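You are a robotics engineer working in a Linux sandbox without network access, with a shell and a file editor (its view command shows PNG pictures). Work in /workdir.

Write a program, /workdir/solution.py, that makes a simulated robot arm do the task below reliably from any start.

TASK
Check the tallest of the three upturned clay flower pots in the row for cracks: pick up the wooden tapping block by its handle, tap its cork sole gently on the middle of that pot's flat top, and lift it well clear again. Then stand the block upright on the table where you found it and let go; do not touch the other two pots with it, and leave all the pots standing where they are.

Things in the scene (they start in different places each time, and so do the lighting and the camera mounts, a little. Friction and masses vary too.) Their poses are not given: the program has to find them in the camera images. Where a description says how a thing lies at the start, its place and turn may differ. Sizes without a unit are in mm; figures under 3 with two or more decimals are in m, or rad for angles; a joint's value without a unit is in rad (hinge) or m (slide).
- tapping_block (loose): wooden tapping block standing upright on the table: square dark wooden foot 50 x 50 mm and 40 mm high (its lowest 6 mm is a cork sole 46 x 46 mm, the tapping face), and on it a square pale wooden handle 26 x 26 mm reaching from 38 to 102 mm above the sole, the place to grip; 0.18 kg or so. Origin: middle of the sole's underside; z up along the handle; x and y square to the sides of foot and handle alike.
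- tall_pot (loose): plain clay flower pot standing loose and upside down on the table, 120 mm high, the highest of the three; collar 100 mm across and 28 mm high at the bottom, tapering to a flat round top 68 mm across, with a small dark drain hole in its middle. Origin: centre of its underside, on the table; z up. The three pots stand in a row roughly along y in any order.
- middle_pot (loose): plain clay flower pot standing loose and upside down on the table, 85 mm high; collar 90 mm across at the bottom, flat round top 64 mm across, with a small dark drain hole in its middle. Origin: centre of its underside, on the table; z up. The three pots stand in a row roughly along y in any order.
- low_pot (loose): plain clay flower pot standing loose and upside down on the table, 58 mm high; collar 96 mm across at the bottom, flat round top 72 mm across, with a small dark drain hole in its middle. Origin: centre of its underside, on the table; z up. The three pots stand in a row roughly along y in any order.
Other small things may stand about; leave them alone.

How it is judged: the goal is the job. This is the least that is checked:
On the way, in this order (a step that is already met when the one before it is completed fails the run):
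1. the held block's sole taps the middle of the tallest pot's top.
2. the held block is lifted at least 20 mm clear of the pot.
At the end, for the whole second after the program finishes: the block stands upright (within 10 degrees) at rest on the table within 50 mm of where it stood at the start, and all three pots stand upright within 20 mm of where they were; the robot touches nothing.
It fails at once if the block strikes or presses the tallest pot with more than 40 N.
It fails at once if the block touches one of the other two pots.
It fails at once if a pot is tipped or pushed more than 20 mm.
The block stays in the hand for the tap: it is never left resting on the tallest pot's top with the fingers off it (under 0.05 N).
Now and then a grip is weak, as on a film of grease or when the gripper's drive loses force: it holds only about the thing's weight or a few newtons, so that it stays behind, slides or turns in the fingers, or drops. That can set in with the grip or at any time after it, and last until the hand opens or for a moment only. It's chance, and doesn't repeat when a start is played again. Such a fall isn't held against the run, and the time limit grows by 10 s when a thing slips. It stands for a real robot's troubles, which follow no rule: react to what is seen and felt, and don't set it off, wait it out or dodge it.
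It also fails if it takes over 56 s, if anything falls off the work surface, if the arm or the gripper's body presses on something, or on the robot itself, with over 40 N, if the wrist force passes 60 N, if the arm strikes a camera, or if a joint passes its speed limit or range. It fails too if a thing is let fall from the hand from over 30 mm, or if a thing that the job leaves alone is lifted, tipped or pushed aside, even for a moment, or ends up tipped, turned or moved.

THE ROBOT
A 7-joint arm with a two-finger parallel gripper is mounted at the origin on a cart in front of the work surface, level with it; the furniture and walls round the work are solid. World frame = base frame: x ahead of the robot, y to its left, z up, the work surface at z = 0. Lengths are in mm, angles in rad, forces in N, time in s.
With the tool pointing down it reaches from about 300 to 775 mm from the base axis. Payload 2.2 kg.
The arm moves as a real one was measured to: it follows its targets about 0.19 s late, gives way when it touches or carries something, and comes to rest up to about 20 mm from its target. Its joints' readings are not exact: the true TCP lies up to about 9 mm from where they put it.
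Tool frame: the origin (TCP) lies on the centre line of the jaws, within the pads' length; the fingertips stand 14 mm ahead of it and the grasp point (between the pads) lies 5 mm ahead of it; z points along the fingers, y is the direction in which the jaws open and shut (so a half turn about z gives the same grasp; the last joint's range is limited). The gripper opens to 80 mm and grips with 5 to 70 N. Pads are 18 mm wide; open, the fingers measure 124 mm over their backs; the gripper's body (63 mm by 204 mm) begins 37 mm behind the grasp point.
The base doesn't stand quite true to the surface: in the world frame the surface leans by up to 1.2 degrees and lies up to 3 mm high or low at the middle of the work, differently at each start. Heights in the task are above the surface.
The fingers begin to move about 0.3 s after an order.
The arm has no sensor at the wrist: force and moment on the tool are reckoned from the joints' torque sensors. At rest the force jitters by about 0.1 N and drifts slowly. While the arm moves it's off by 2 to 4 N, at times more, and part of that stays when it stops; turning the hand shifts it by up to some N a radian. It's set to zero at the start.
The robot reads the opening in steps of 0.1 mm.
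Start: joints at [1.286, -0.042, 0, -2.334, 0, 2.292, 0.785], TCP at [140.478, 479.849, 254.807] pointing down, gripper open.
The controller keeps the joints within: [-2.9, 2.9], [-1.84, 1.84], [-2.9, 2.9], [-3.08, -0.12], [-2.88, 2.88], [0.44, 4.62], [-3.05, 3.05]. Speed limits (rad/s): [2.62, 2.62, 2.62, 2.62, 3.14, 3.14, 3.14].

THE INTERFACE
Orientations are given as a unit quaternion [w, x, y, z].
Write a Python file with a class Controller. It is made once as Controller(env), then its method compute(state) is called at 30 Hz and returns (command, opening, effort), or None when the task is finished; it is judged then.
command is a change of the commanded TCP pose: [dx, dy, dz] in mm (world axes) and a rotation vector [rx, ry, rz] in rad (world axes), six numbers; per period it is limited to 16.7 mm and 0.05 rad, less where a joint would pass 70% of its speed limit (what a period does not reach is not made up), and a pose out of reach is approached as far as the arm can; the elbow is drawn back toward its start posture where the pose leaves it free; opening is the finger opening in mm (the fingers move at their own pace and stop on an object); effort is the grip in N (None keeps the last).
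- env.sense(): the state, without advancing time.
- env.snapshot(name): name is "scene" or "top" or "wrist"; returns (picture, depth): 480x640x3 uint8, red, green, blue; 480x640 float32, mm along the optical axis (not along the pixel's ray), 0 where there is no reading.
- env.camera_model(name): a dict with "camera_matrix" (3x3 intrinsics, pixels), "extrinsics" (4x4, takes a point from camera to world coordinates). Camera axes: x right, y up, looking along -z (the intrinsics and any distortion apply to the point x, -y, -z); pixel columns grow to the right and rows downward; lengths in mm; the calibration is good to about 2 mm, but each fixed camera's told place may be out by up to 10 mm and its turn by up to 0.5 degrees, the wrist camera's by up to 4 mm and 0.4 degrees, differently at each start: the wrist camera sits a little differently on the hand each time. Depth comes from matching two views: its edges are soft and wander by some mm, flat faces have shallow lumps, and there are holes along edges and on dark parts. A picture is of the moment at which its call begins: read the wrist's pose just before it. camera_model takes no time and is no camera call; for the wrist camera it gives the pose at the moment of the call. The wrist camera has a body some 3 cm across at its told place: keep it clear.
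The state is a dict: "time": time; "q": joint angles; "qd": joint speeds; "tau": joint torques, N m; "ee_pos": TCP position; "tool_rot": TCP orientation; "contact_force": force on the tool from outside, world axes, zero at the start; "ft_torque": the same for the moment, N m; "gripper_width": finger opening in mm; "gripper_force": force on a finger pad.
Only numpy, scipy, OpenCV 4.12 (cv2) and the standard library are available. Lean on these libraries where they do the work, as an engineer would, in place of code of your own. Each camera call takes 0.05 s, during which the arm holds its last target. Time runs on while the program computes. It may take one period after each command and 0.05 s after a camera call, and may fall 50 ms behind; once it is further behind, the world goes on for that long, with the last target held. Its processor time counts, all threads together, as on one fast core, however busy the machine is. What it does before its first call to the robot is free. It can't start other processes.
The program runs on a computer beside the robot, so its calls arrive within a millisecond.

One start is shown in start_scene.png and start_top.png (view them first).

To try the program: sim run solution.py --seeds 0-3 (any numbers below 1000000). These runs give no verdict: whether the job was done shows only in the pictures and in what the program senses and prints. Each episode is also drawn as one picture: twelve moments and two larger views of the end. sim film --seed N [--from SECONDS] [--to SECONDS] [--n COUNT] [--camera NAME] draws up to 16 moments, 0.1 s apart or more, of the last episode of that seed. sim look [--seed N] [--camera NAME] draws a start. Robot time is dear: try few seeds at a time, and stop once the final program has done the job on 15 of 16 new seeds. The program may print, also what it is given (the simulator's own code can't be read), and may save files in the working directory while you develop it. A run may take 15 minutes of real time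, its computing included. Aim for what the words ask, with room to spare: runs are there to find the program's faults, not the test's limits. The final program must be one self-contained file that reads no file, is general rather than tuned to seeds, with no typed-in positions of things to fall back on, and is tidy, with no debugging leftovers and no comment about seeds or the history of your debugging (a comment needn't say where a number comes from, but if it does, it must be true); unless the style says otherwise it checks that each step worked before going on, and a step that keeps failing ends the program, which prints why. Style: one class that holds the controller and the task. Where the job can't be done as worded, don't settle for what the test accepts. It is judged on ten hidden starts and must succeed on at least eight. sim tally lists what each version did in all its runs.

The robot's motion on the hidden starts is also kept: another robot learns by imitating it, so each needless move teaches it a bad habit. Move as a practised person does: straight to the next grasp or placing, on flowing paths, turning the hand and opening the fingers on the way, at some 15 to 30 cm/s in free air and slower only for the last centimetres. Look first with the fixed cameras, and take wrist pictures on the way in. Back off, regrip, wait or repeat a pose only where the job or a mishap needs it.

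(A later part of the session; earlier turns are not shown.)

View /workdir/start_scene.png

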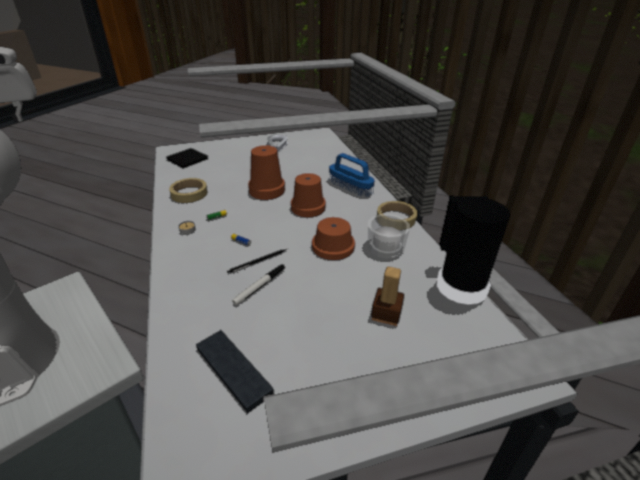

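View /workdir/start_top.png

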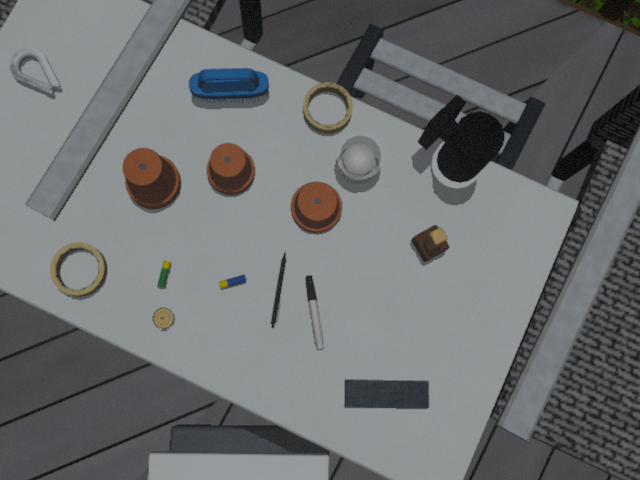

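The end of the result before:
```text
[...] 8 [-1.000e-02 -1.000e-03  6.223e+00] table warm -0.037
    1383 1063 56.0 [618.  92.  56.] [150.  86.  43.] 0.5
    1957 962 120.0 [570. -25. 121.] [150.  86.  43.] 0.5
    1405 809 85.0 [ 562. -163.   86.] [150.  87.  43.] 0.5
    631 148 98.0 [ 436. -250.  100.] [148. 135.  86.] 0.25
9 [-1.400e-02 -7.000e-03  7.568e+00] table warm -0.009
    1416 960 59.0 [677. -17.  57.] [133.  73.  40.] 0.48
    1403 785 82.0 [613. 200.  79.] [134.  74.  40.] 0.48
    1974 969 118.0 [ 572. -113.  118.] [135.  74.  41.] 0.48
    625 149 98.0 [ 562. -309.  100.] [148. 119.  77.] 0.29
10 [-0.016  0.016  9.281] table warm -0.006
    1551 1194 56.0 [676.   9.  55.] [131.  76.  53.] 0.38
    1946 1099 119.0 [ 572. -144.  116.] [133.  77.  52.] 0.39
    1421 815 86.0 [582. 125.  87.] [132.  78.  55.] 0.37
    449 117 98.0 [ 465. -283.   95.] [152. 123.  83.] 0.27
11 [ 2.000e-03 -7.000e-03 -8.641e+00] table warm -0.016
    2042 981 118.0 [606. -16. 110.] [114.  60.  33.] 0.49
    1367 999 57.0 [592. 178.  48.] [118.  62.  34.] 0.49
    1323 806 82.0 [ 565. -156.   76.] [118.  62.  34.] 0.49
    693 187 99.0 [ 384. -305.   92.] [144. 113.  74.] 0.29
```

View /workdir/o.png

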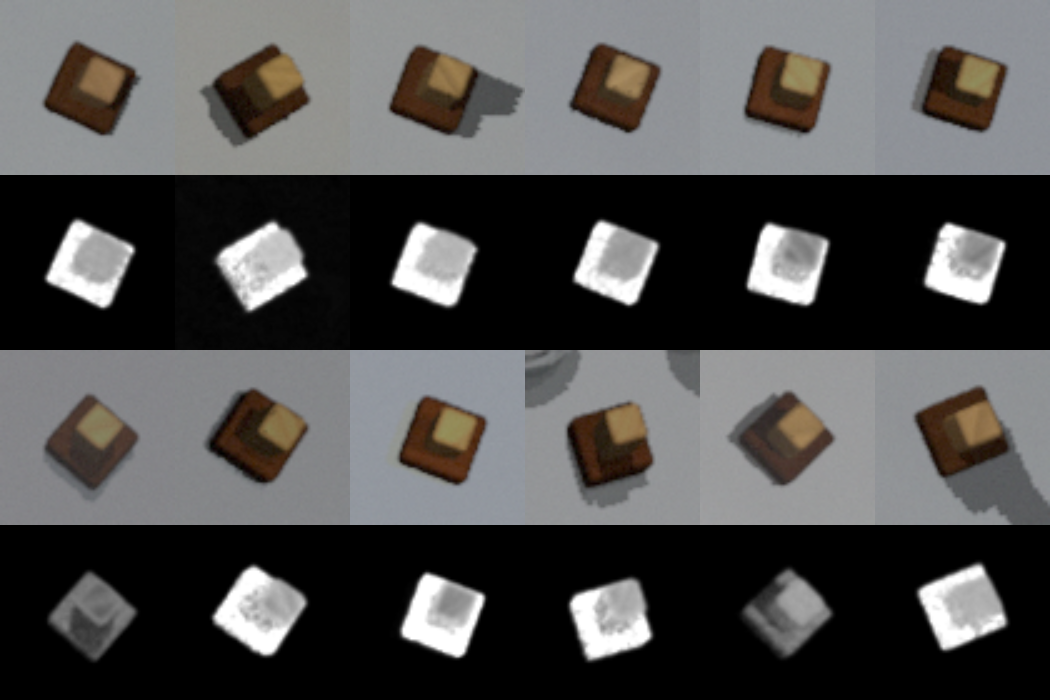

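```bash
cd /workdir; cat > probe.py <<'E'
import numpy as np, pickle
from scipy.spatial.transform import Rotation as R
def down(y): return R.from_euler('z',y)*R.from_euler('x',np.pi)
class Controller:
    def __init__(s, env):
        s.env=env; s.st=env.sense(); s.p=s.st['ee_pos'].copy(); s.r=R.from_quat(s.st['tool_rot'],scalar_first=True)
        s.yaw=np.arctan2(.96,.281); s.log=[]; s.pics=[]; s.w=80; s.f=40; s.g=s.task(); s.ref=s.p.copy(); s.b=np.zeros(3)
    def pic(s,tag):
        st=s.env.sense(); m=s.env.camera_model('wrist'); s.pics.append((tag,st,m)+tuple(s.env.snapshot('wrist')))
    def go(s,p,T,yaw=None,every=0,tag=''):
        p0=s.ref.copy();y0=s.yaw;t0=s.st['time'];nx=t0+every
        while True:
            u=min(1,(s.st['time']-t0)/T);k=u*u*(3-2*u)
            s.ref=p0+(np.array(p)-p0)*k
            if yaw is not None:s.yaw=y0+(yaw-y0)*k
            if every and s.st['time']>nx: s.pic(tag);nx+=every
            yield
            if u>=1:return
    def fix(s):
        s.b+=s.ref-s.st['ee_pos']; yield from s.go(s.ref,.8)
    def task(s):
        y=np.radians(65)
        yield from s.go([400,120,255],2,y,.5,'a')
        yield from s.go([428,-236,200],2,y,.4,'b')
        yield from s.go(s.ref,1); yield from s.fix(); s.pic('hover')
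        yield from s.go([428,-236,125],1,y,.4,'c'); yield from s.go(s.ref,.8); s.pic('low')
        yield from s.go([428,-236,82],1); yield from s.go(s.ref,.6); s.pic('open')
        s.w=0; yield from s.go(s.ref,1.8); s.pic('shut')
        yield from s.go([428,-236,250],1.3,None,.4,'lift')
        yield from s.go([642,-108,250],1.5,None,.3,'carry'); yield from s.go(s.ref,1); yield from s.fix(); s.pic('over')
        f0=s.st['contact_force'][2]
        for i in range(200):
            s.ref=s.ref-[0,0,1.]
            yield
            if s.st['contact_force'][2]-f0>7:break
        s.pic('tap')
        yield from s.go([642,-108,250],.8)
        yield from s.go([428,-236,250],1.5)
        yield from s.go([428,-236,105],1.2)
        for i in range(60):
            s.ref=s.ref-[0,0,1.]
            yield
            if s.st['contact_force'][2]-f0>7:break
        s.w=80; yield from s.go(s.ref,1.2)
        yield from s.go([428,-236,180],1)
    def compute(s,st):
        s.st=st
        try: next(s.g)
        except StopIteration:
            pickle.dump((s.log,s.pics),open('data/probe.pkl','wb')); return None
        d=s.ref+s.b-s.p; d*=min(1,16/(np.linalg.norm(d)+1e-9)); s.p=s.p+d
        w=(down(s.yaw)*s.r.inv()).as_rotvec(); w*=min(1,.045/(np.linalg.norm(w)+1e-9)); s.r=R.from_rotvec(w)*s.r
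        s.log.append((st,s.p.copy(),s.r.as_quat(),s.w))
        return np.r_[d,w],s.w,s.f
E
sim run probe.py --seeds 0; ls pics
cat > a.py <<'E'
import pickle,numpy as np,cv2
from scipy.spatial.transform import Rotation as R
np.set_printoptions(suppress=True,precision=1,linewidth=200)
L,P=pickle.load(open('data/probe.pkl','rb'))
for st,p,q,w in L[::4]:
    e=np.degrees((R.from_quat(st['tool_rot'],scalar_first=True)*R.from_quat(q).inv()).as_rotvec())
    print('%.2f'%st['time'],p,st['ee_pos']-p,e,st['contact_force'],w,'%.1f %.1f'%(st['gripper_width'],st['gripper_force']))
ims=[cv2.putText(cv2.resize(p[3][...,::-1],(400,300)),f'{i} {p[0]}',(5,20),0,.7,(0,0,255),2) for i,p in enumerate(P)]
while len(ims)%5: ims.append(ims[0]*0)
cv2.imwrite('o.png',np.vstack([np.hstack(ims[i:i+5]) for i in range(0,len(ims),5)]))
E
python3 a.py
```

View /workdir/o.png

```text
seed 0: ran (26.9 s, 0.07 s of it while the program computed)
  peaks (forces smoothed over 0.04 s; joint_speed as a share of its limit): {'wrist_N': 7.34, 'joint_speed': 0.26}
seed 0 drawn, picture: /workdir/pics/film_13_0.png
1 run
film_13_0.png
0.00 [140.5 479.8 252.7] [0. 0. 0.] [-0.2  0.1 -0. ] [0. 0. 0.] 80 80.5 0.0
0.13 [143.8 475.2 252.8] [-3.3  4.6 -0. ] [-0.2  0.1  0.1] [-0.  -0.1  0.1] 80 80.5 0.0
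0.27 [153.1 462.3 252.9] [-12.3  17.4  -0.2] [-0.2  0.1  0.4] [-0.4 -0.2  0.4] 80 80.5 0.0
0.40 [167.4 442.4 253. ] [-22.   33.8  -2.1] [-0.5  0.2  0.3] [-1.4  0.9  0.6] 80 80.0 0.0
0.53 [186.  416.7 253.1] [-28.2  47.4  -5.3] [-0.9  0.4  0.3] [-1.3  2.3 -0.7] 80 80.0 0.0
0.72 [216.6 374.3 253.4] [-33.9  62.   -6.2] [-1.3  0.7  0.5] [-0.9  2.9 -2. ] 80 80.0 0.0
0.85 [241.2 340.1 253.6] [-35.3  67.3  -5.6] [-1.5  0.6  0.6] [-0.   1.5 -0.5] 80 80.0 0.0
0.98 [267.  304.4 253.8] [-32.1  65.8  -4.6] [-1.5  0.6  0.6] [ 0.5  1.5 -0.8] 80 80.0 0.0
1.17 [301.6 256.5 254.1] [-31.5  63.   -2.8] [-1.2  0.7  0.5] [ 0.1  0.4 -0.2] 80 80.0 0.0
1.30 [326.9 221.4 254.4] [-36.1  65.9  -2.1] [-1.1  0.5  0.7] [-1.9  2.3 -0.2] 80 80.0 0.0
1.43 [349.3 190.3 254.6] [-30.3  56.4  -1.9] [-0.9  0.5  0.5] [-0.1  0.7 -0.2] 80 80.0 0.0
1.62 [373.6 156.7 254.8] [-22.1  39.4  -1.5] [-0.4  0.6  0.2] [ 1.9 -0.7  0.1] 80 80.0 0.0
1.75 [388.8 135.5 254.9] [-24.6  35.7  -2.5] [-0.2  0.8  0. ] [ 0.1  2.2 -2. ] 80 80.0 0.0
1.88 [397.5 123.5 255. ] [-21.1  24.4  -1.8] [ 0.1  0.8 -0.1] [ 0.4  0.6 -1.3] 80 80.0 0.0
2.02 [400. 120. 255.] [-12.7   9.1   0.2] [ 0.4  0.6 -0.5] [-0.3  0.7 -0.6] 80 80.0 0.0
2.20 [400.2 117.4 254.6] [-5.5  0.6  1.1] [ 0.2  0.5 -0.7] [ 0.4  1.3 -0.7] 80 80.0 0.0
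2.33 [401.1 106.6 252.9] [-5.6 10.7  1.8] [-0.1  0.5 -0.6] [-0.4  1.5 -0.5] 80 80.0 0.0
2.47 [402.5  88.5 250.1] [-6.  24.8  3.7] [-0.5  0.5 -0.5] [ 0.3  2.1 -0.3] 80 80.0 0.0
2.65 [405.2  54.  244.8] [-3.9 39.7  7.7] [-0.6  0.7 -0.4] [ 1.   0.5 -1.1] 80 80.0 0.0
2.78 [407.6  23.7 240.1] [-2.9 50.9 10.6] [-0.5  0.8 -0.5] [ 0.6  2.7 -0.7] 80 80.0 0.0
2.92 [410.2  -9.6 235. ] [-2.4 54.4 11.2] [-0.1  0.9 -0.6] [ 1.   2.4 -0.5] 80 80.0 0.0
3.10 [414.  -58.  227.5] [-3.8 59.3 12.5] [ 0.3  0.9 -0.8] [ 0.8  1.5 -0.2] 80 80.0 0.0
3.23 [416.8 -93.4 222. ] [-5.1 61.7 12.7] [ 0.5  0.6 -0.6] [ 1.7  1.4 -0.2] 80 80.0 0.0
3.42 [ 420.1 -134.9  215.6] [-9.6 50.1  9.5] [ 0.5  0.4 -0.4] [ 0.8 -0.  -1.1] 80 80.0 0.0
3.55 [ 422.8 -170.   210.2] [-12.1  55.6  10.6] [ 0.3  0.4 -0.4] [-0.4  2.5 -0.7] 80 80.0 0.0
3.68 [ 424.9 -196.1  206.2] [-11.6  50.5  10.7] [ 0.7  0.1 -0.2] [ 0.9  1.6 -0.3] 80 80.0 0.0
3.87 [ 426.9 -222.6  202.1] [-11.   37.    8.9] [ 0.6  0.3 -0.3] [-0.   0.2 -0.6] 80 80.0 0.0
4.00 [ 427.8 -233.4  200.4] [-9.2 28.   6.6] [ 0.6  0.3 -0.3] [0.2 2.2 0.3] 80 80.0 0.0
4.13 [ 428. -236.  200.] [-7.8 12.5  3.6] [ 0.5  0.6 -0.4] [ 1.4 -0.3 -0.1] 80 80.0 0.0
4.32 [ 428. -236.  200.] [-6.1  1.5  0.3] [ 0.1  0.9 -0.5] [ 0.6  0.6 -1.3] 80 80.0 0.0
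4.45 [ 428. -236.  200.] [-4.6  2.  -0.6] [ 0.   1.1 -0.3] [ 0.3  0.  -1.2] 80 80.0 0.0
4.58 [ 428. -236.  200.] [-3.8  3.2 -0.7] [ 0.   1.  -0.1] [ 0.3 -0.4  0.1] 80 80.0 0.0
4.72 [ 428. -236.  200.] [-3.7  3.1 -0.7] [ 0.1  1.  -0.1] [-0.  -0.3  0.4] 80 80.0 0.0
4.85 [ 428. -236.  200.] [-3.8  2.8 -0.8] [ 0.1  1.  -0.2] [-0.  -0.5 -0. ] 80 80.0 0.0
4.98 [ 428. -236.  200.] [-3.8  2.8 -0.8] [ 0.1  1.  -0.2] [-0.2 -0.3 -0.3] 80 80.0 0.0
5.12 [ 428. -236.  200.] [-3.7  2.8 -0.9] [ 0.1  1.  -0.2] [-0.2 -0.4 -0.1] 80 80.0 0.0
5.25 [ 431.7 -238.9  200.9] [-7.3  5.8 -1.9] [ 0.2  1.  -0.2] [-0.5 -0.8  0.1] 80 80.0 0.0
5.38 [ 431.7 -238.9  200.9] [-6.9  5.5 -1.6] [ 0.2  0.9 -0.2] [-0.3  0.4  0.4] 80 80.0 0.0
5.52 [ 431.7 -238.9  200.9] [-4.8  3.7 -0.1] [ 0.   0.7 -0.3] [ 0.4 -0.5 -0.7] 80 80.0 0.0
5.65 [ 431.7 -238.9  200.9] [-3.9  2.9  0.2] [-0.   0.7 -0.3] [-0.4  0.3 -0.8] 80 80.0 0.0
5.78 [ 431.7 -238.9  200.9] [-3.7  2.9 -0.1] [-0.   0.7 -0.3] [ 0.1  0.2 -0.7] 80 80.0 0.0
5.92 [ 431.7 -238.9  200.9] [-3.7  3.  -0.3] [ 0.   0.7 -0.3] [ 0.4  0.1 -0.7] 80 80.0 0.0
6.05 [ 431.7 -238.9  200.9] [-3.6  3.  -0.4] [ 0.   0.7 -0.3] [ 0.2  0.3 -0.7] 80 80.0 0.0
6.23 [ 431.7 -238.9  198.1] [-3.6  3.   2.4] [ 0.1  0.7 -0.3] [ 0.4  0.3 -0.9] 80 80.0 0.0
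6.37 [ 431.7 -238.9  189.2] [-3.7  3.  11. ] [ 0.1  0.7 -0.3] [ 1.   0.4 -0.3] 80 80.0 0.0
6.50 [ 431.7 -238.9  176.3] [-3.4  2.8 20.8] [ 0.1  0.8 -0.3] [ 0.  -0.1  1.4] 80 80.0 0.0
6.68 [ 431.7 -238.9  156. ] [-1.6  1.9 29. ] [-0.   0.8 -0.4] [0.5 1.  0.5] 80 80.0 0.0
6.82 [ 431.7 -238.9  142.1] [-0.2  1.5 29.4] [-0.   0.7 -0.4] [ 0.2 -0.   0.6] 80 80.0 0.0
6.95 [ 431.7 -238.9  131.5] [ 0.1  1.4 23.2] [-0.   0.8 -0.3] [-0.1 -0.7  1.2] 80 80.0 0.0
7.13 [ 431.7 -238.9  125.9] [-0.2  1.2  9.6] [ 0.   1.1 -0.3] [0.7 0.8 1.3] 80 80.0 0.0
7.27 [ 431.7 -238.9  125.9] [-0.5  1.3  1.6] [ 0.   1.2 -0.3] [1.6 0.7 0.2] 80 80.0 0.0
7.40 [ 431.7 -238.9  125.9] [-0.7  1.4 -1.3] [ 0.1  1.3 -0.3] [ 1.2 -0.9  0.3] 80 80.0 0.0
7.53 [ 431.7 -238.9  125.9] [-0.6  1.4 -1.4] [ 0.2  1.2 -0.4] [ 1.9 -0.7  0.4] 80 80.0 0.0
7.67 [ 431.7 -238.9  125.9] [-0.6  1.5 -1.5] [ 0.2  1.2 -0.4] [ 2.1 -0.1  0.2] 80 80.0 0.0
7.80 [ 431.7 -238.9  125.9] [-0.5  1.6 -1.6] [ 0.3  1.1 -0.4] [2.2 0.2 0. ] 80 80.0 0.0
7.93 [ 431.7 -238.9  125.9] [-0.4  1.7 -1.7] [ 0.4  1.1 -0.4] [2.4 0.1 0.1] 80 80.0 0.0
8.12 [ 431.7 -238.9  124.3] [-0.3  1.9 -0.3] [ 0.5  1.  -0.5] [2.2 0.2 0.6] 80 80.0 0.0
8.25 [ 431.7 -238.9  119.2] [-0.2  1.9  4.8] [ 0.6  1.  -0.5] [ 1.6 -0.3  0.9] 80 80.0 0.0
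8.38 [ 431.7 -238.9  111.8] [ 0.3  1.9 11.7] [ 0.5  0.8 -0.5] [ 0.7 -0.2  1.5] 80 80.0 0.0
8.52 [ 431.7 -238.9  103.4] [ 0.7  1.7 16.4] [ 0.5  0.7 -0.5] [ 1.1 -0.4  1.4] 80 80.0 0.0
8.65 [ 431.7 -238.9   95.1] [ 0.6  1.6 17.2] [ 0.4  0.7 -0.5] [ 0.6 -0.1  1.7] 80 80.0 0.0
8.78 [ 431.7 -238.9   88.1] [ 0.   1.7 14.8] [ 0.3  0.8 -0.4] [ 1.3 -0.3  1.3] 80 80.0 0.0
8.92 [ 431.7 -238.9   83.8] [-0.7  2.1 10.1] [ 0.3  0.9 -0.4] [ 0.9 -0.5  1.1] 80 80.0 0.0
9.05 [ 431.7 -238.9   82.9] [-1.5  2.4  4. ] [ 0.3  0.9 -0.4] [-0.2 -0.8 -0.2] 80 80.0 0.0
9.18 [ 431.7 -238.9   82.9] [-2.1  2.7  0.2] [ 0.4  1.  -0.4] [ 0.9 -0.1  1.4] 80 80.0 0.0
9.32 [ 431.7 -238.9   82.9] [-2.1  2.9 -0.5] [ 0.4  1.  -0.4] [ 0.8 -0.2  2. ] 80 80.0 0.0
9.45 [ 431.7 -238.9   82.9] [-2.   2.9 -0.5] [ 0.5  0.9 -0.5] [ 0.7 -0.2  1.5] 80 80.0 0.0
9.58 [ 431.7 -238.9   82.9] [-2.   3.  -0.5] [ 0.5  0.9 -0.5] [ 0.7 -0.4  1.4] 80 80.0 0.0
9.72 [ 431.7 -238.9   82.9] [-1.9  3.1 -0.5] [ 0.6  0.9 -0.5] [ 0.7 -1.1  1.2] 0 80.0 0.0
9.90 [ 431.7 -238.9   82.9] [-1.9  3.1 -0.6] [ 0.6  0.8 -0.5] [ 0.8 -1.2  1.7] 0 80.0 0.0
10.03 [ 431.7 -238.9   82.9] [-1.9  3.2 -0.6] [ 0.7  0.8 -0.5] [ 0.4 -1.3  1.6] 0 80.0 0.0
10.17 [ 431.7 -238.9   82.9] [-1.8  3.3 -0.6] [ 0.7  0.8 -0.5] [ 1.  -0.9  1.8] 0 73.8 0.0
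10.30 [ 431.7 -238.9   82.9] [-1.8  3.4 -0.7] [ 0.8  0.8 -0.6] [ 1.  -1.3  1.7] 0 61.0 0.0
10.43 [ 431.7 -238.9   82.9] [-1.7  3.4 -0.7] [ 0.8  0.7 -0.6] [ 1.  -1.3  1.6] 0 47.7 0.0
10.57 [ 431.7 -238.9   82.9] [-1.8  3.3 -0.7] [ 0.8  0.7 -0.5] [ 0.9 -1.   1.7] 0 34.4 0.0
10.70 [ 431.7 -238.9   82.9] [-1.8  3.3 -0.7] [ 0.8  0.7 -0.5] [ 1.2 -0.9  1.9] 0 25.7 39.9
10.83 [ 431.7 -238.9   82.9] [-1.8  3.3 -0.7] [ 0.8  0.7 -0.4] [ 0.8 -0.7  2.7] 0 25.7 39.9
10.97 [ 431.7 -238.9   82.9] [-1.8  3.2 -0.7] [ 0.8  0.7 -0.4] [ 0.7 -0.4  2.9] 0 25.7 39.9
11.10 [ 431.7 -238.9   82.9] [-1.8  3.2 -0.7] [ 0.8  0.7 -0.3] [ 0.4 -0.5  3.2] 0 25.7 39.9
11.23 [ 431.7 -238.9   82.9] [-1.8  3.2 -0.8] [ 0.9  0.7 -0.3] [ 0.1 -0.3  3.2] 0 25.7 39.9
11.37 [ 431.7 -238.9   82.9] [-1.8  3.2 -0.8] [ 0.9  0.7 -0.2] [-0.4 -0.3  3.3] 0 25.7 39.9
11.50 [ 431.7 -238.9   82.9] [-1.8  3.2 -0.8] [ 0.9  0.7 -0.2] [-0.4 -0.1  3.3] 0 25.7 39.9
11.68 [ 431.7 -238.9   86.8] [-1.8  3.1 -4.6] [ 0.9  0.7 -0.1] [-0.4  0.2  3.7] 0 25.7 39.9
11.82 [ 431.7 -238.9   99.2] [ -1.7   3.  -16.9] [ 0.9  0.7 -0.1] [0.1 0.1 1.1] 0 25.7 39.9
11.95 [ 431.7 -238.9  118.1] [ -0.7   2.3 -34.6] [0.7 0.6 0. ] [ 1.7  0.2 -2.6] 0 25.7 39.9
12.13 [ 431.7 -238.9  150.9] [  2.7   0.3 -54.6] [ 0.4 -0.   0.2] [ 0.5  0.1 -3.5] 0 25.7 39.9
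12.27 [ 431.7 -238.9  176.6] [  4.3  -0.2 -61. ] [0.6 0.1 0.4] [-1.   0.8 -5. ] 0 25.7 39.9
12.40 [ 431.7 -238.9  201.5] [  6.2  -1.1 -57.3] [0.7 0.1 0.6] [ 0.4  0.2 -4.4] 0 25.7 39.9
12.58 [ 431.7 -238.9  230.5] [  6.1  -1.  -47.8] [ 0.7 -0.3  0.7] [ 2.   0.4 -3.1] 0 25.7 39.9
12.72 [ 431.7 -238.9  244.7] [  4.7  -0.3 -38.4] [ 0.9 -0.3  0.8] [ 0.9  0.5 -3.1] 0 25.7 39.9
12.90 [ 431.7 -238.9  250.9] [  4.2   0.  -18.1] [ 0.8 -0.5  0.9] [ 0.4 -0.5 -2.1] 0 25.7 39.9
13.03 [ 434.4 -237.3  250.9] [ 0.6 -1.2 -9.4] [ 0.7 -0.7  0.9] [ 1.2 -0.2 -2.3] 0 25.7 39.9
13.17 [ 445.6 -230.6  250.9] [-10.5  -7.2  -7.7] [ 0.7 -0.8  0.9] [ 0.3 -0.2 -2.6] 0 25.7 39.9
13.35 [ 472.  -214.7  250.9] [-31.  -16.4  -6.2] [ 0.6 -0.9  0.7] [-1.1 -0.8 -1.5] 0 25.7 39.9
13.48 [ 496.9 -199.9  250.9] [-44.9 -23.   -4.2] [ 0.5 -1.   0.7] [-2.2 -1.2 -2. ] 0 25.7 39.9
13.67 [ 535.1 -177.   250.9] [-52.2 -25.   -1.5] [ 0.5 -1.2  0.6] [ 1.1  1.4 -0.7] 0 25.7 39.9
13.80 [ 563.4 -160.1  250.9] [-56.5 -26.   -1.8] [ 0.5 -1.1  0.7] [-0.4 -1.1 -1.4] 0 25.7 39.9
13.98 [ 599.4 -138.5  250.9] [-51.5 -22.   -1.3] [ 0.6 -1.1  0.7] [ 1.5  1.  -1.2] 0 25.7 39.9
14.12 [ 621.1 -125.6  250.9] [-48.3 -20.   -2.7] [ 0.7 -1.   0.8] [-0.6 -0.7 -2.1] 0 25.7 39.9
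14.30 [ 640.9 -113.7  250.9] [-33.7 -12.1  -3.2] [ 0.8 -1.   0.8] [-0.  -0.1 -1.4] 0 25.7 39.9
14.43 [ 645.7 -110.9  250.9] [-20.5  -5.2  -4.6] [ 0.8 -0.8  0.9] [ 0.2 -0.9 -2.2] 0 25.7 39.9
14.57 [ 645.7 -110.9  250.9] [-7.4  1.3 -5.9] [ 0.9 -0.8  0.9] [-0.4 -0.5 -2. ] 0 25.7 39.9
14.70 [ 645.7 -110.9  250.9] [-2.   2.7 -7.4] [ 1.  -0.8  0.9] [ 0.1  0.6 -2.6] 0 25.7 39.9
14.83 [ 645.7 -110.9  250.9] [-1.   1.9 -7.6] [ 1.  -0.7  0.9] [-0.   0.1 -1.8] 0 25.7 39.9
14.97 [ 645.7 -110.9  250.9] [-0.9  1.1 -7.1] [ 1.  -0.7  0.8] [ 0.1  0.4 -2. ] 0 25.7 39.9
15.10 [ 645.7 -110.9  250.9] [-0.9  0.6 -7. ] [ 0.9 -0.7  0.8] [-0.1  0.5 -1.7] 0 25.7 39.9
15.23 [ 645.7 -110.9  250.9] [-0.9  0.4 -7. ] [ 0.9 -0.7  0.8] [-0.3  0.1 -1.4] 0 25.7 39.9
15.37 [ 645.7 -110.9  250.9] [-0.9  0.4 -7.1] [ 0.8 -0.7  0.8] [-0.3  0.  -1.7] 0 25.7 39.9
15.50 [ 642.9 -108.4  257.1] [  1.9  -2.2 -13.3] [ 0.7 -0.7  0.8] [-0.6 -0.1 -1.7] 0 25.7 39.9
15.63 [ 642.9 -108.4  257.1] [  1.9  -2.1 -13.1] [ 0.7 -0.6  0.8] [ 0.4 -0.2 -2.3] 0 25.7 39.9
15.77 [ 642.9 -108.4  257.1] [  2.5  -1.  -11.7] [ 0.6 -0.6  0.9] [ 0.9  0.4 -2.7] 0 25.7 39.9
15.90 [ 642.9 -108.4  257.1] [  2.9  -0.4 -11. ] [ 0.6 -0.6  1. ] [-0.4  0.6 -2.6] 0 25.7 39.9
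16.03 [ 642.9 -108.4  257.1] [  2.9  -0.6 -11. ] [ 0.5 -0.6  1. ] [-0.   0.8 -2.6] 0 25.7 39.9
16.17 [ 642.9 -108.4  257.1] [  2.9  -0.9 -11.1] [ 0.4 -0.6  1. ] [-0.1  1.  -2.7] 0 25.7 39.9
16.30 [ 642.9 -108.4  257.1] [  2.8  -1.1 -11.1] [ 0.4 -0.5  1. ] [-0.2  0.8 -2.3] 0 25.7 39.9
16.48 [ 642.9 -108.4  253.1] [ 2.8 -1.2 -7.1] [ 0.3 -0.5  1. ] [-0.2  0.9 -2.3] 0 25.7 39.9
16.62 [ 642.9 -108.4  249.1] [ 2.8 -1.2 -3.2] [ 0.3 -0.5  1. ] [-0.2  1.  -2.2] 0 25.7 39.9
16.75 [ 642.9 -108.4  245.1] [ 2.8 -1.4  0.7] [ 0.2 -0.5  1. ] [-0.4  1.3 -2.3] 0 25.7 39.9
16.88 [ 642.9 -108.4  241.1] [ 2.5 -1.4  3. ] [ 0.2 -0.3  1. ] [ 1.2 -0.2 -0.9] 0 25.7 39.9
17.02 [ 642.9 -108.4  237.1] [ 2.  -1.4  3.5] [ 0.2 -0.   1. ] [ 0.6 -0.4 -0.5] 0 25.7 39.9
17.15 [ 642.9 -108.4  233.1] [ 1.4 -1.3  3.3] [0.3 0.3 1. ] [ 0.3  0.1 -0.8] 0 25.7 39.9
17.28 [ 642.9 -108.4  229.1] [ 0.8 -1.3  3.3] [0.3 0.7 1. ] [ 1.3 -0.4 -1.3] 0 25.7 39.9
17.42 [ 642.9 -108.4  225.1] [ 0.1 -1.2  3.6] [0.3 1.  1. ] [ 0.8 -1.1 -1.3] 0 25.7 39.9
17.55 [ 642.9 -108.4  221.1] [ 0.1 -1.2  3.9] [0.3 1.  1. ] [-0.  -1.1 -2.1] 0 25.7 39.9
17.68 [ 642.9 -108.4  217.1] [ 0.  -1.2  3.9] [0.3 1.  1. ] [-0.3 -0.1 -1.8] 0 25.7 39.9
17.82 [ 642.9 -108.4  213.1] [ 0.  -1.2  3.8] [0.3 1.  1. ] [-0.1  1.2 -0.6] 0 25.7 39.9
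17.95 [ 642.9 -108.4  209.1] [ 0.  -1.2  3.8] [0.3 1.1 1. ] [ 1.3  0.1 -0.3] 0 25.7 39.9
18.08 [ 642.9 -108.4  205.1] [ 0.  -1.3  3.8] [0.3 1.1 1. ] [1.5 0.8 0. ] 0 25.7 39.9
18.22 [ 642.9 -108.4  201.1] [ 0.  -1.3  3.8] [0.2 1.1 1. ] [-0.7 -0.5  0. ] 0 25.7 39.9
18.35 [ 642.9 -108.4  197.1] [ 0.3 -1.4  7.6] [0.2 1.  1. ] [-1.4 -0.8  2.8] 0 25.7 39.9
18.53 [ 642.9 -108.4  197. ] [ 0.3 -1.4  7.5] [0.2 1.  1. ] [-2.7 -0.6  7.2] 0 25.7 39.9
18.67 [ 642.9 -108.4  206.3] [ 0.3 -1.3 -1.8] [0.2 1.  1. ] [-2.9 -0.4  7.2] 0 25.7 39.9
18.80 [ 642.9 -108.4  220.4] [  0.4  -1.4 -15.6] [0.2 0.9 1. ] [-1.3 -0.5  1.8] 0 25.7 39.9
18.93 [ 642.9 -108.4  235.7] [  0.6  -1.4 -30. ] [0.1 0.9 1. ] [ 0.8 -1.  -2.5] 0 25.7 39.9
19.07 [ 642.9 -108.4  248.9] [  2.8  -1.9 -36.5] [-0.   0.2  1. ] [ 0.3 -0.6 -3.5] 0 25.7 39.9
19.20 [ 642.9 -108.4  256.4] [  4.3  -2.3 -30.4] [-0.1 -0.2  0.9] [ 0.5  1.  -3. ] 0 25.7 39.9
19.33 [ 642.6 -108.5  257.1] [  4.7  -2.2 -16.9] [-0.2 -0.4  0.9] [-0.5 -0.6 -2.6] 0 25.7 39.9
19.47 [ 635.5 -112.8  257.1] [11.2  2.2 -9. ] [-0.2 -0.5  0.9] [ 1.3  0.6 -2.1] 0 25.7 39.9
19.60 [ 620.6 -121.7  257.1] [25.5  9.7 -8. ] [-0.3 -0.5  0.7] [ 2.3  2.1 -2.1] 0 25.7 39.9
19.73 [ 599.6 -134.2  257.1] [ 41.1  16.7 -10.1] [-0.4 -0.   0.2] [ 2.6  1.8 -1.3] 0 25.7 39.9
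19.87 [ 574.3 -149.4  257.1] [ 51.8  22.1 -12.1] [-0.5  0.9 -0.2] [ 2.1  1.5 -3. ] 0 25.7 39.9
20.00 [ 546.6 -166.   257.1] [ 58.1  23.8 -11.5] [-0.4  1.5 -0.2] [ 1.9  2.2 -2.7] 0 25.7 39.9
20.13 [ 518.1 -183.   257.1] [ 60.4  22.2 -10. ] [-0.4  1.7 -0.3] [ 1.9  1.1 -2.1] 0 25.7 39.9
20.27 [ 490.8 -199.3  257.1] [58.4 19.5 -8.8] [-0.3  1.8 -0.3] [ 1.9  0.  -2.3] 0 25.7 39.9
20.40 [ 466.4 -213.9  257.1] [52.8 16.4 -8.1] [-0.2  2.  -0.4] [ 1.9  0.4 -1.3] 0 25.7 39.9
20.53 [ 446.8 -225.7  257.1] [44.2 12.8 -7.6] [ 0.   2.  -0.5] [ 1.6 -0.1 -1.5] 0 25.7 39.9
20.67 [ 433.7 -233.5  257.1] [32.8  8.1 -7.1] [ 0.3  2.  -0.6] [ 1.1  0.8 -2.5] 0 25.7 39.9
20.80 [ 428.9 -236.4  257.1] [18.7  2.2 -6.5] [ 0.5  1.9 -0.7] [ 0.4 -0.2 -2.4] 0 25.7 39.9
20.93 [ 428.9 -236.4  254.3] [ 7.4 -1.9 -3.1] [ 0.7  1.7 -0.7] [ 0.3  0.2 -3.5] 0 25.7 39.9
21.07 [ 428.9 -236.4  242.8] [ 3.9 -1.8  8.3] [ 0.7  1.6 -0.7] [ 1.7  0.1 -0.9] 0 25.7 39.9
21.20 [ 428.9 -236.4  224.8] [ 2.7 -1.  22.3] [ 0.5  1.3 -0.7] [0.8 0.2 0.5] 0 25.7 39.9
21.33 [ 428.9 -236.4  202.6] [ 0.9  0.3 34. ] [ 0.3  1.  -0.6] [0.8 0.1 0.8] 0 25.7 39.9
21.47 [ 428.9 -236.4  178.6] [-0.3  1.3 39.8] [ 0.1  0.9 -0.5] [ 0.2 -0.5 -1.3] 0 25.7 39.9
21.60 [ 428.9 -236.4  155.2] [-1.   1.8 39.8] [-0.1  0.9 -0.4] [ 1.  -0.2 -0.8] 0 25.7 39.9
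21.73 [ 428.9 -236.4  134.8] [-1.3  1.9 35.2] [-0.   1.  -0.4] [ 1.6  1.6 -1.1] 0 25.7 39.9
21.87 [ 428.9 -236.4  119.7] [-1.3  1.9 26.7] [ 0.   1.1 -0.3] [ 0.3 -0.5 -0. ] 0 25.7 39.9
22.00 [ 428.9 -236.4  112.5] [-1.4  1.8 14.3] [ 0.1  1.2 -0.3] [ 1.  -0.3 -1.5] 0 25.7 39.9
22.13 [ 428.9 -236.4  110.1] [-2.2  2.1  2.6] [ 0.1  1.4 -0.3] [ 0.9 -0.2 -2.8] 0 25.7 39.9
22.27 [ 428.9 -236.4  106.1] [-2.9  2.4  0.3] [ 0.2  1.5 -0.3] [ 0.1  0.7 -1.7] 0 25.7 39.9
22.40 [ 428.9 -236.4  102.1] [-2.7  2.4  2.7] [ 0.2  1.4 -0.3] [ 0.7  1.1 -0.6] 0 25.7 39.9
22.53 [ 428.9 -236.4   98.1] [-2.4  2.3  5.1] [ 0.1  1.3 -0.3] [ 1.1  0.4 -0.6] 0 25.7 39.9
22.67 [ 428.9 -236.4   94.1] [-2.4  2.3  5.9] [ 0.1  1.3 -0.3] [ 1.  -0.7 -1.4] 0 25.7 39.9
22.80 [ 428.9 -236.4   90.1] [-2.6  2.5  5.7] [ 0.1  1.3 -0.3] [ 1.7  1.5 -0.8] 0 25.7 39.9
22.93 [ 428.9 -236.4   86.1] [-3.   2.7  5.3] [ 0.1  1.3 -0.3] [ 0.7  0.4 -1.1] 0 25.7 39.9
23.07 [ 428.9 -236.4   82.1] [-3.3  2.9  5.1] [ 0.2  1.3 -0.3] [ 1.  -1.3 -0.4] 0 25.7 39.9
23.20 [ 428.9 -236.4   78.1] [-3.6  3.1  5.1] [ 0.2  1.3 -0.3] [-0.6  0.9 -1.1] 0 25.7 39.9
23.33 [ 428.9 -236.4   78.1] [-3.5  2.7  4.1] [ 0.1  1.1 -0.3] [-0.7  1.4  3.2] 80 25.7 39.9
23.47 [ 428.9 -236.4   78.1] [-3.5  2.7  4.1] [ 0.2  1.1 -0.3] [-1.2  1.3  3.4] 80 25.7 39.9
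23.60 [ 428.9 -236.4   78.1] [-3.4  2.6  3.9] [ 0.2  1.1 -0.4] [0.5 0.3 0.2] 80 29.1 0.2
23.73 [ 428.9 -236.4   78.1] [-3.2  2.9  2.3] [ 0.2  1.  -0.3] [ 0.2 -0.9  0.8] 80 41.4 0.0
23.87 [ 428.9 -236.4   78.1] [-3.4  3.1  1.1] [ 0.2  1.  -0.3] [ 0.4 -0.5  0.3] 80 54.8 0.0
24.00 [ 428.9 -236.4   78.1] [-3.4  3.2  0.8] [ 0.2  1.  -0.3] [ 0.4 -0.2 -0.1] 80 68.1 0.0
24.13 [ 428.9 -236.4   78.1] [-3.3  3.1  0.9] [ 0.2  1.  -0.3] [ 0.9 -0.2 -0.4] 80 78.7 0.0
24.27 [ 428.9 -236.4   78.1] [-3.2  3.1  0.9] [ 0.3  1.  -0.3] [ 1.1 -0.4 -0.1] 80 79.9 0.0
24.40 [ 428.9 -236.4   78.1] [-3.2  3.2  0.9] [ 0.3  1.  -0.4] [ 1.2 -0.7  0.1] 80 80.0 0.0
24.53 [ 428.9 -236.4   78.5] [-3.2  3.2  0.5] [ 0.3  1.  -0.4] [ 0.9 -0.5  0.1] 80 80.0 0.0
24.67 [ 428.9 -236.4   86.2] [-3.2  3.2 -7.2] [ 0.3  1.  -0.4] [ 0.6 -0.2  0.2] 80 80.0 0.0
24.80 [ 428.9 -236.4  101.7] [ -2.2   2.7 -22. ] [ 0.3  0.8 -0.4] [-0.1  1.1 -0. ] 80 80.0 0.0
24.93 [ 428.9 -236.4  121.8] [  1.    0.9 -37.9] [ 0.   0.3 -0.4] [ 0.7  1.  -2.1] 80 80.0 0.0
25.07 [ 428.9 -236.4  143.5] [  3.6  -0.3 -47.4] [-0.1  0.1 -0.4] [ 0.7  0.4 -2.8] 80 80.0 0.0
25.20 [ 428.9 -236.4  163.6] [  5.6  -1.  -47. ] [ 0.1  0.  -0.4] [-0.7  0.5 -1.8] 80 80.0 0.0
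25.33 [ 428.9 -236.4  179.1] [  6.5  -1.2 -38.4] [ 0.1 -0.1 -0.4] [ 1.  -0.1 -1.9] 80 80.0 0.0
25.47 [ 428.9 -236.4  186.8] [  6.1  -0.8 -24.4] [ 0.2 -0.3 -0.5] [ 0.4 -0.3 -0.4] 80 80.0 0.0
```

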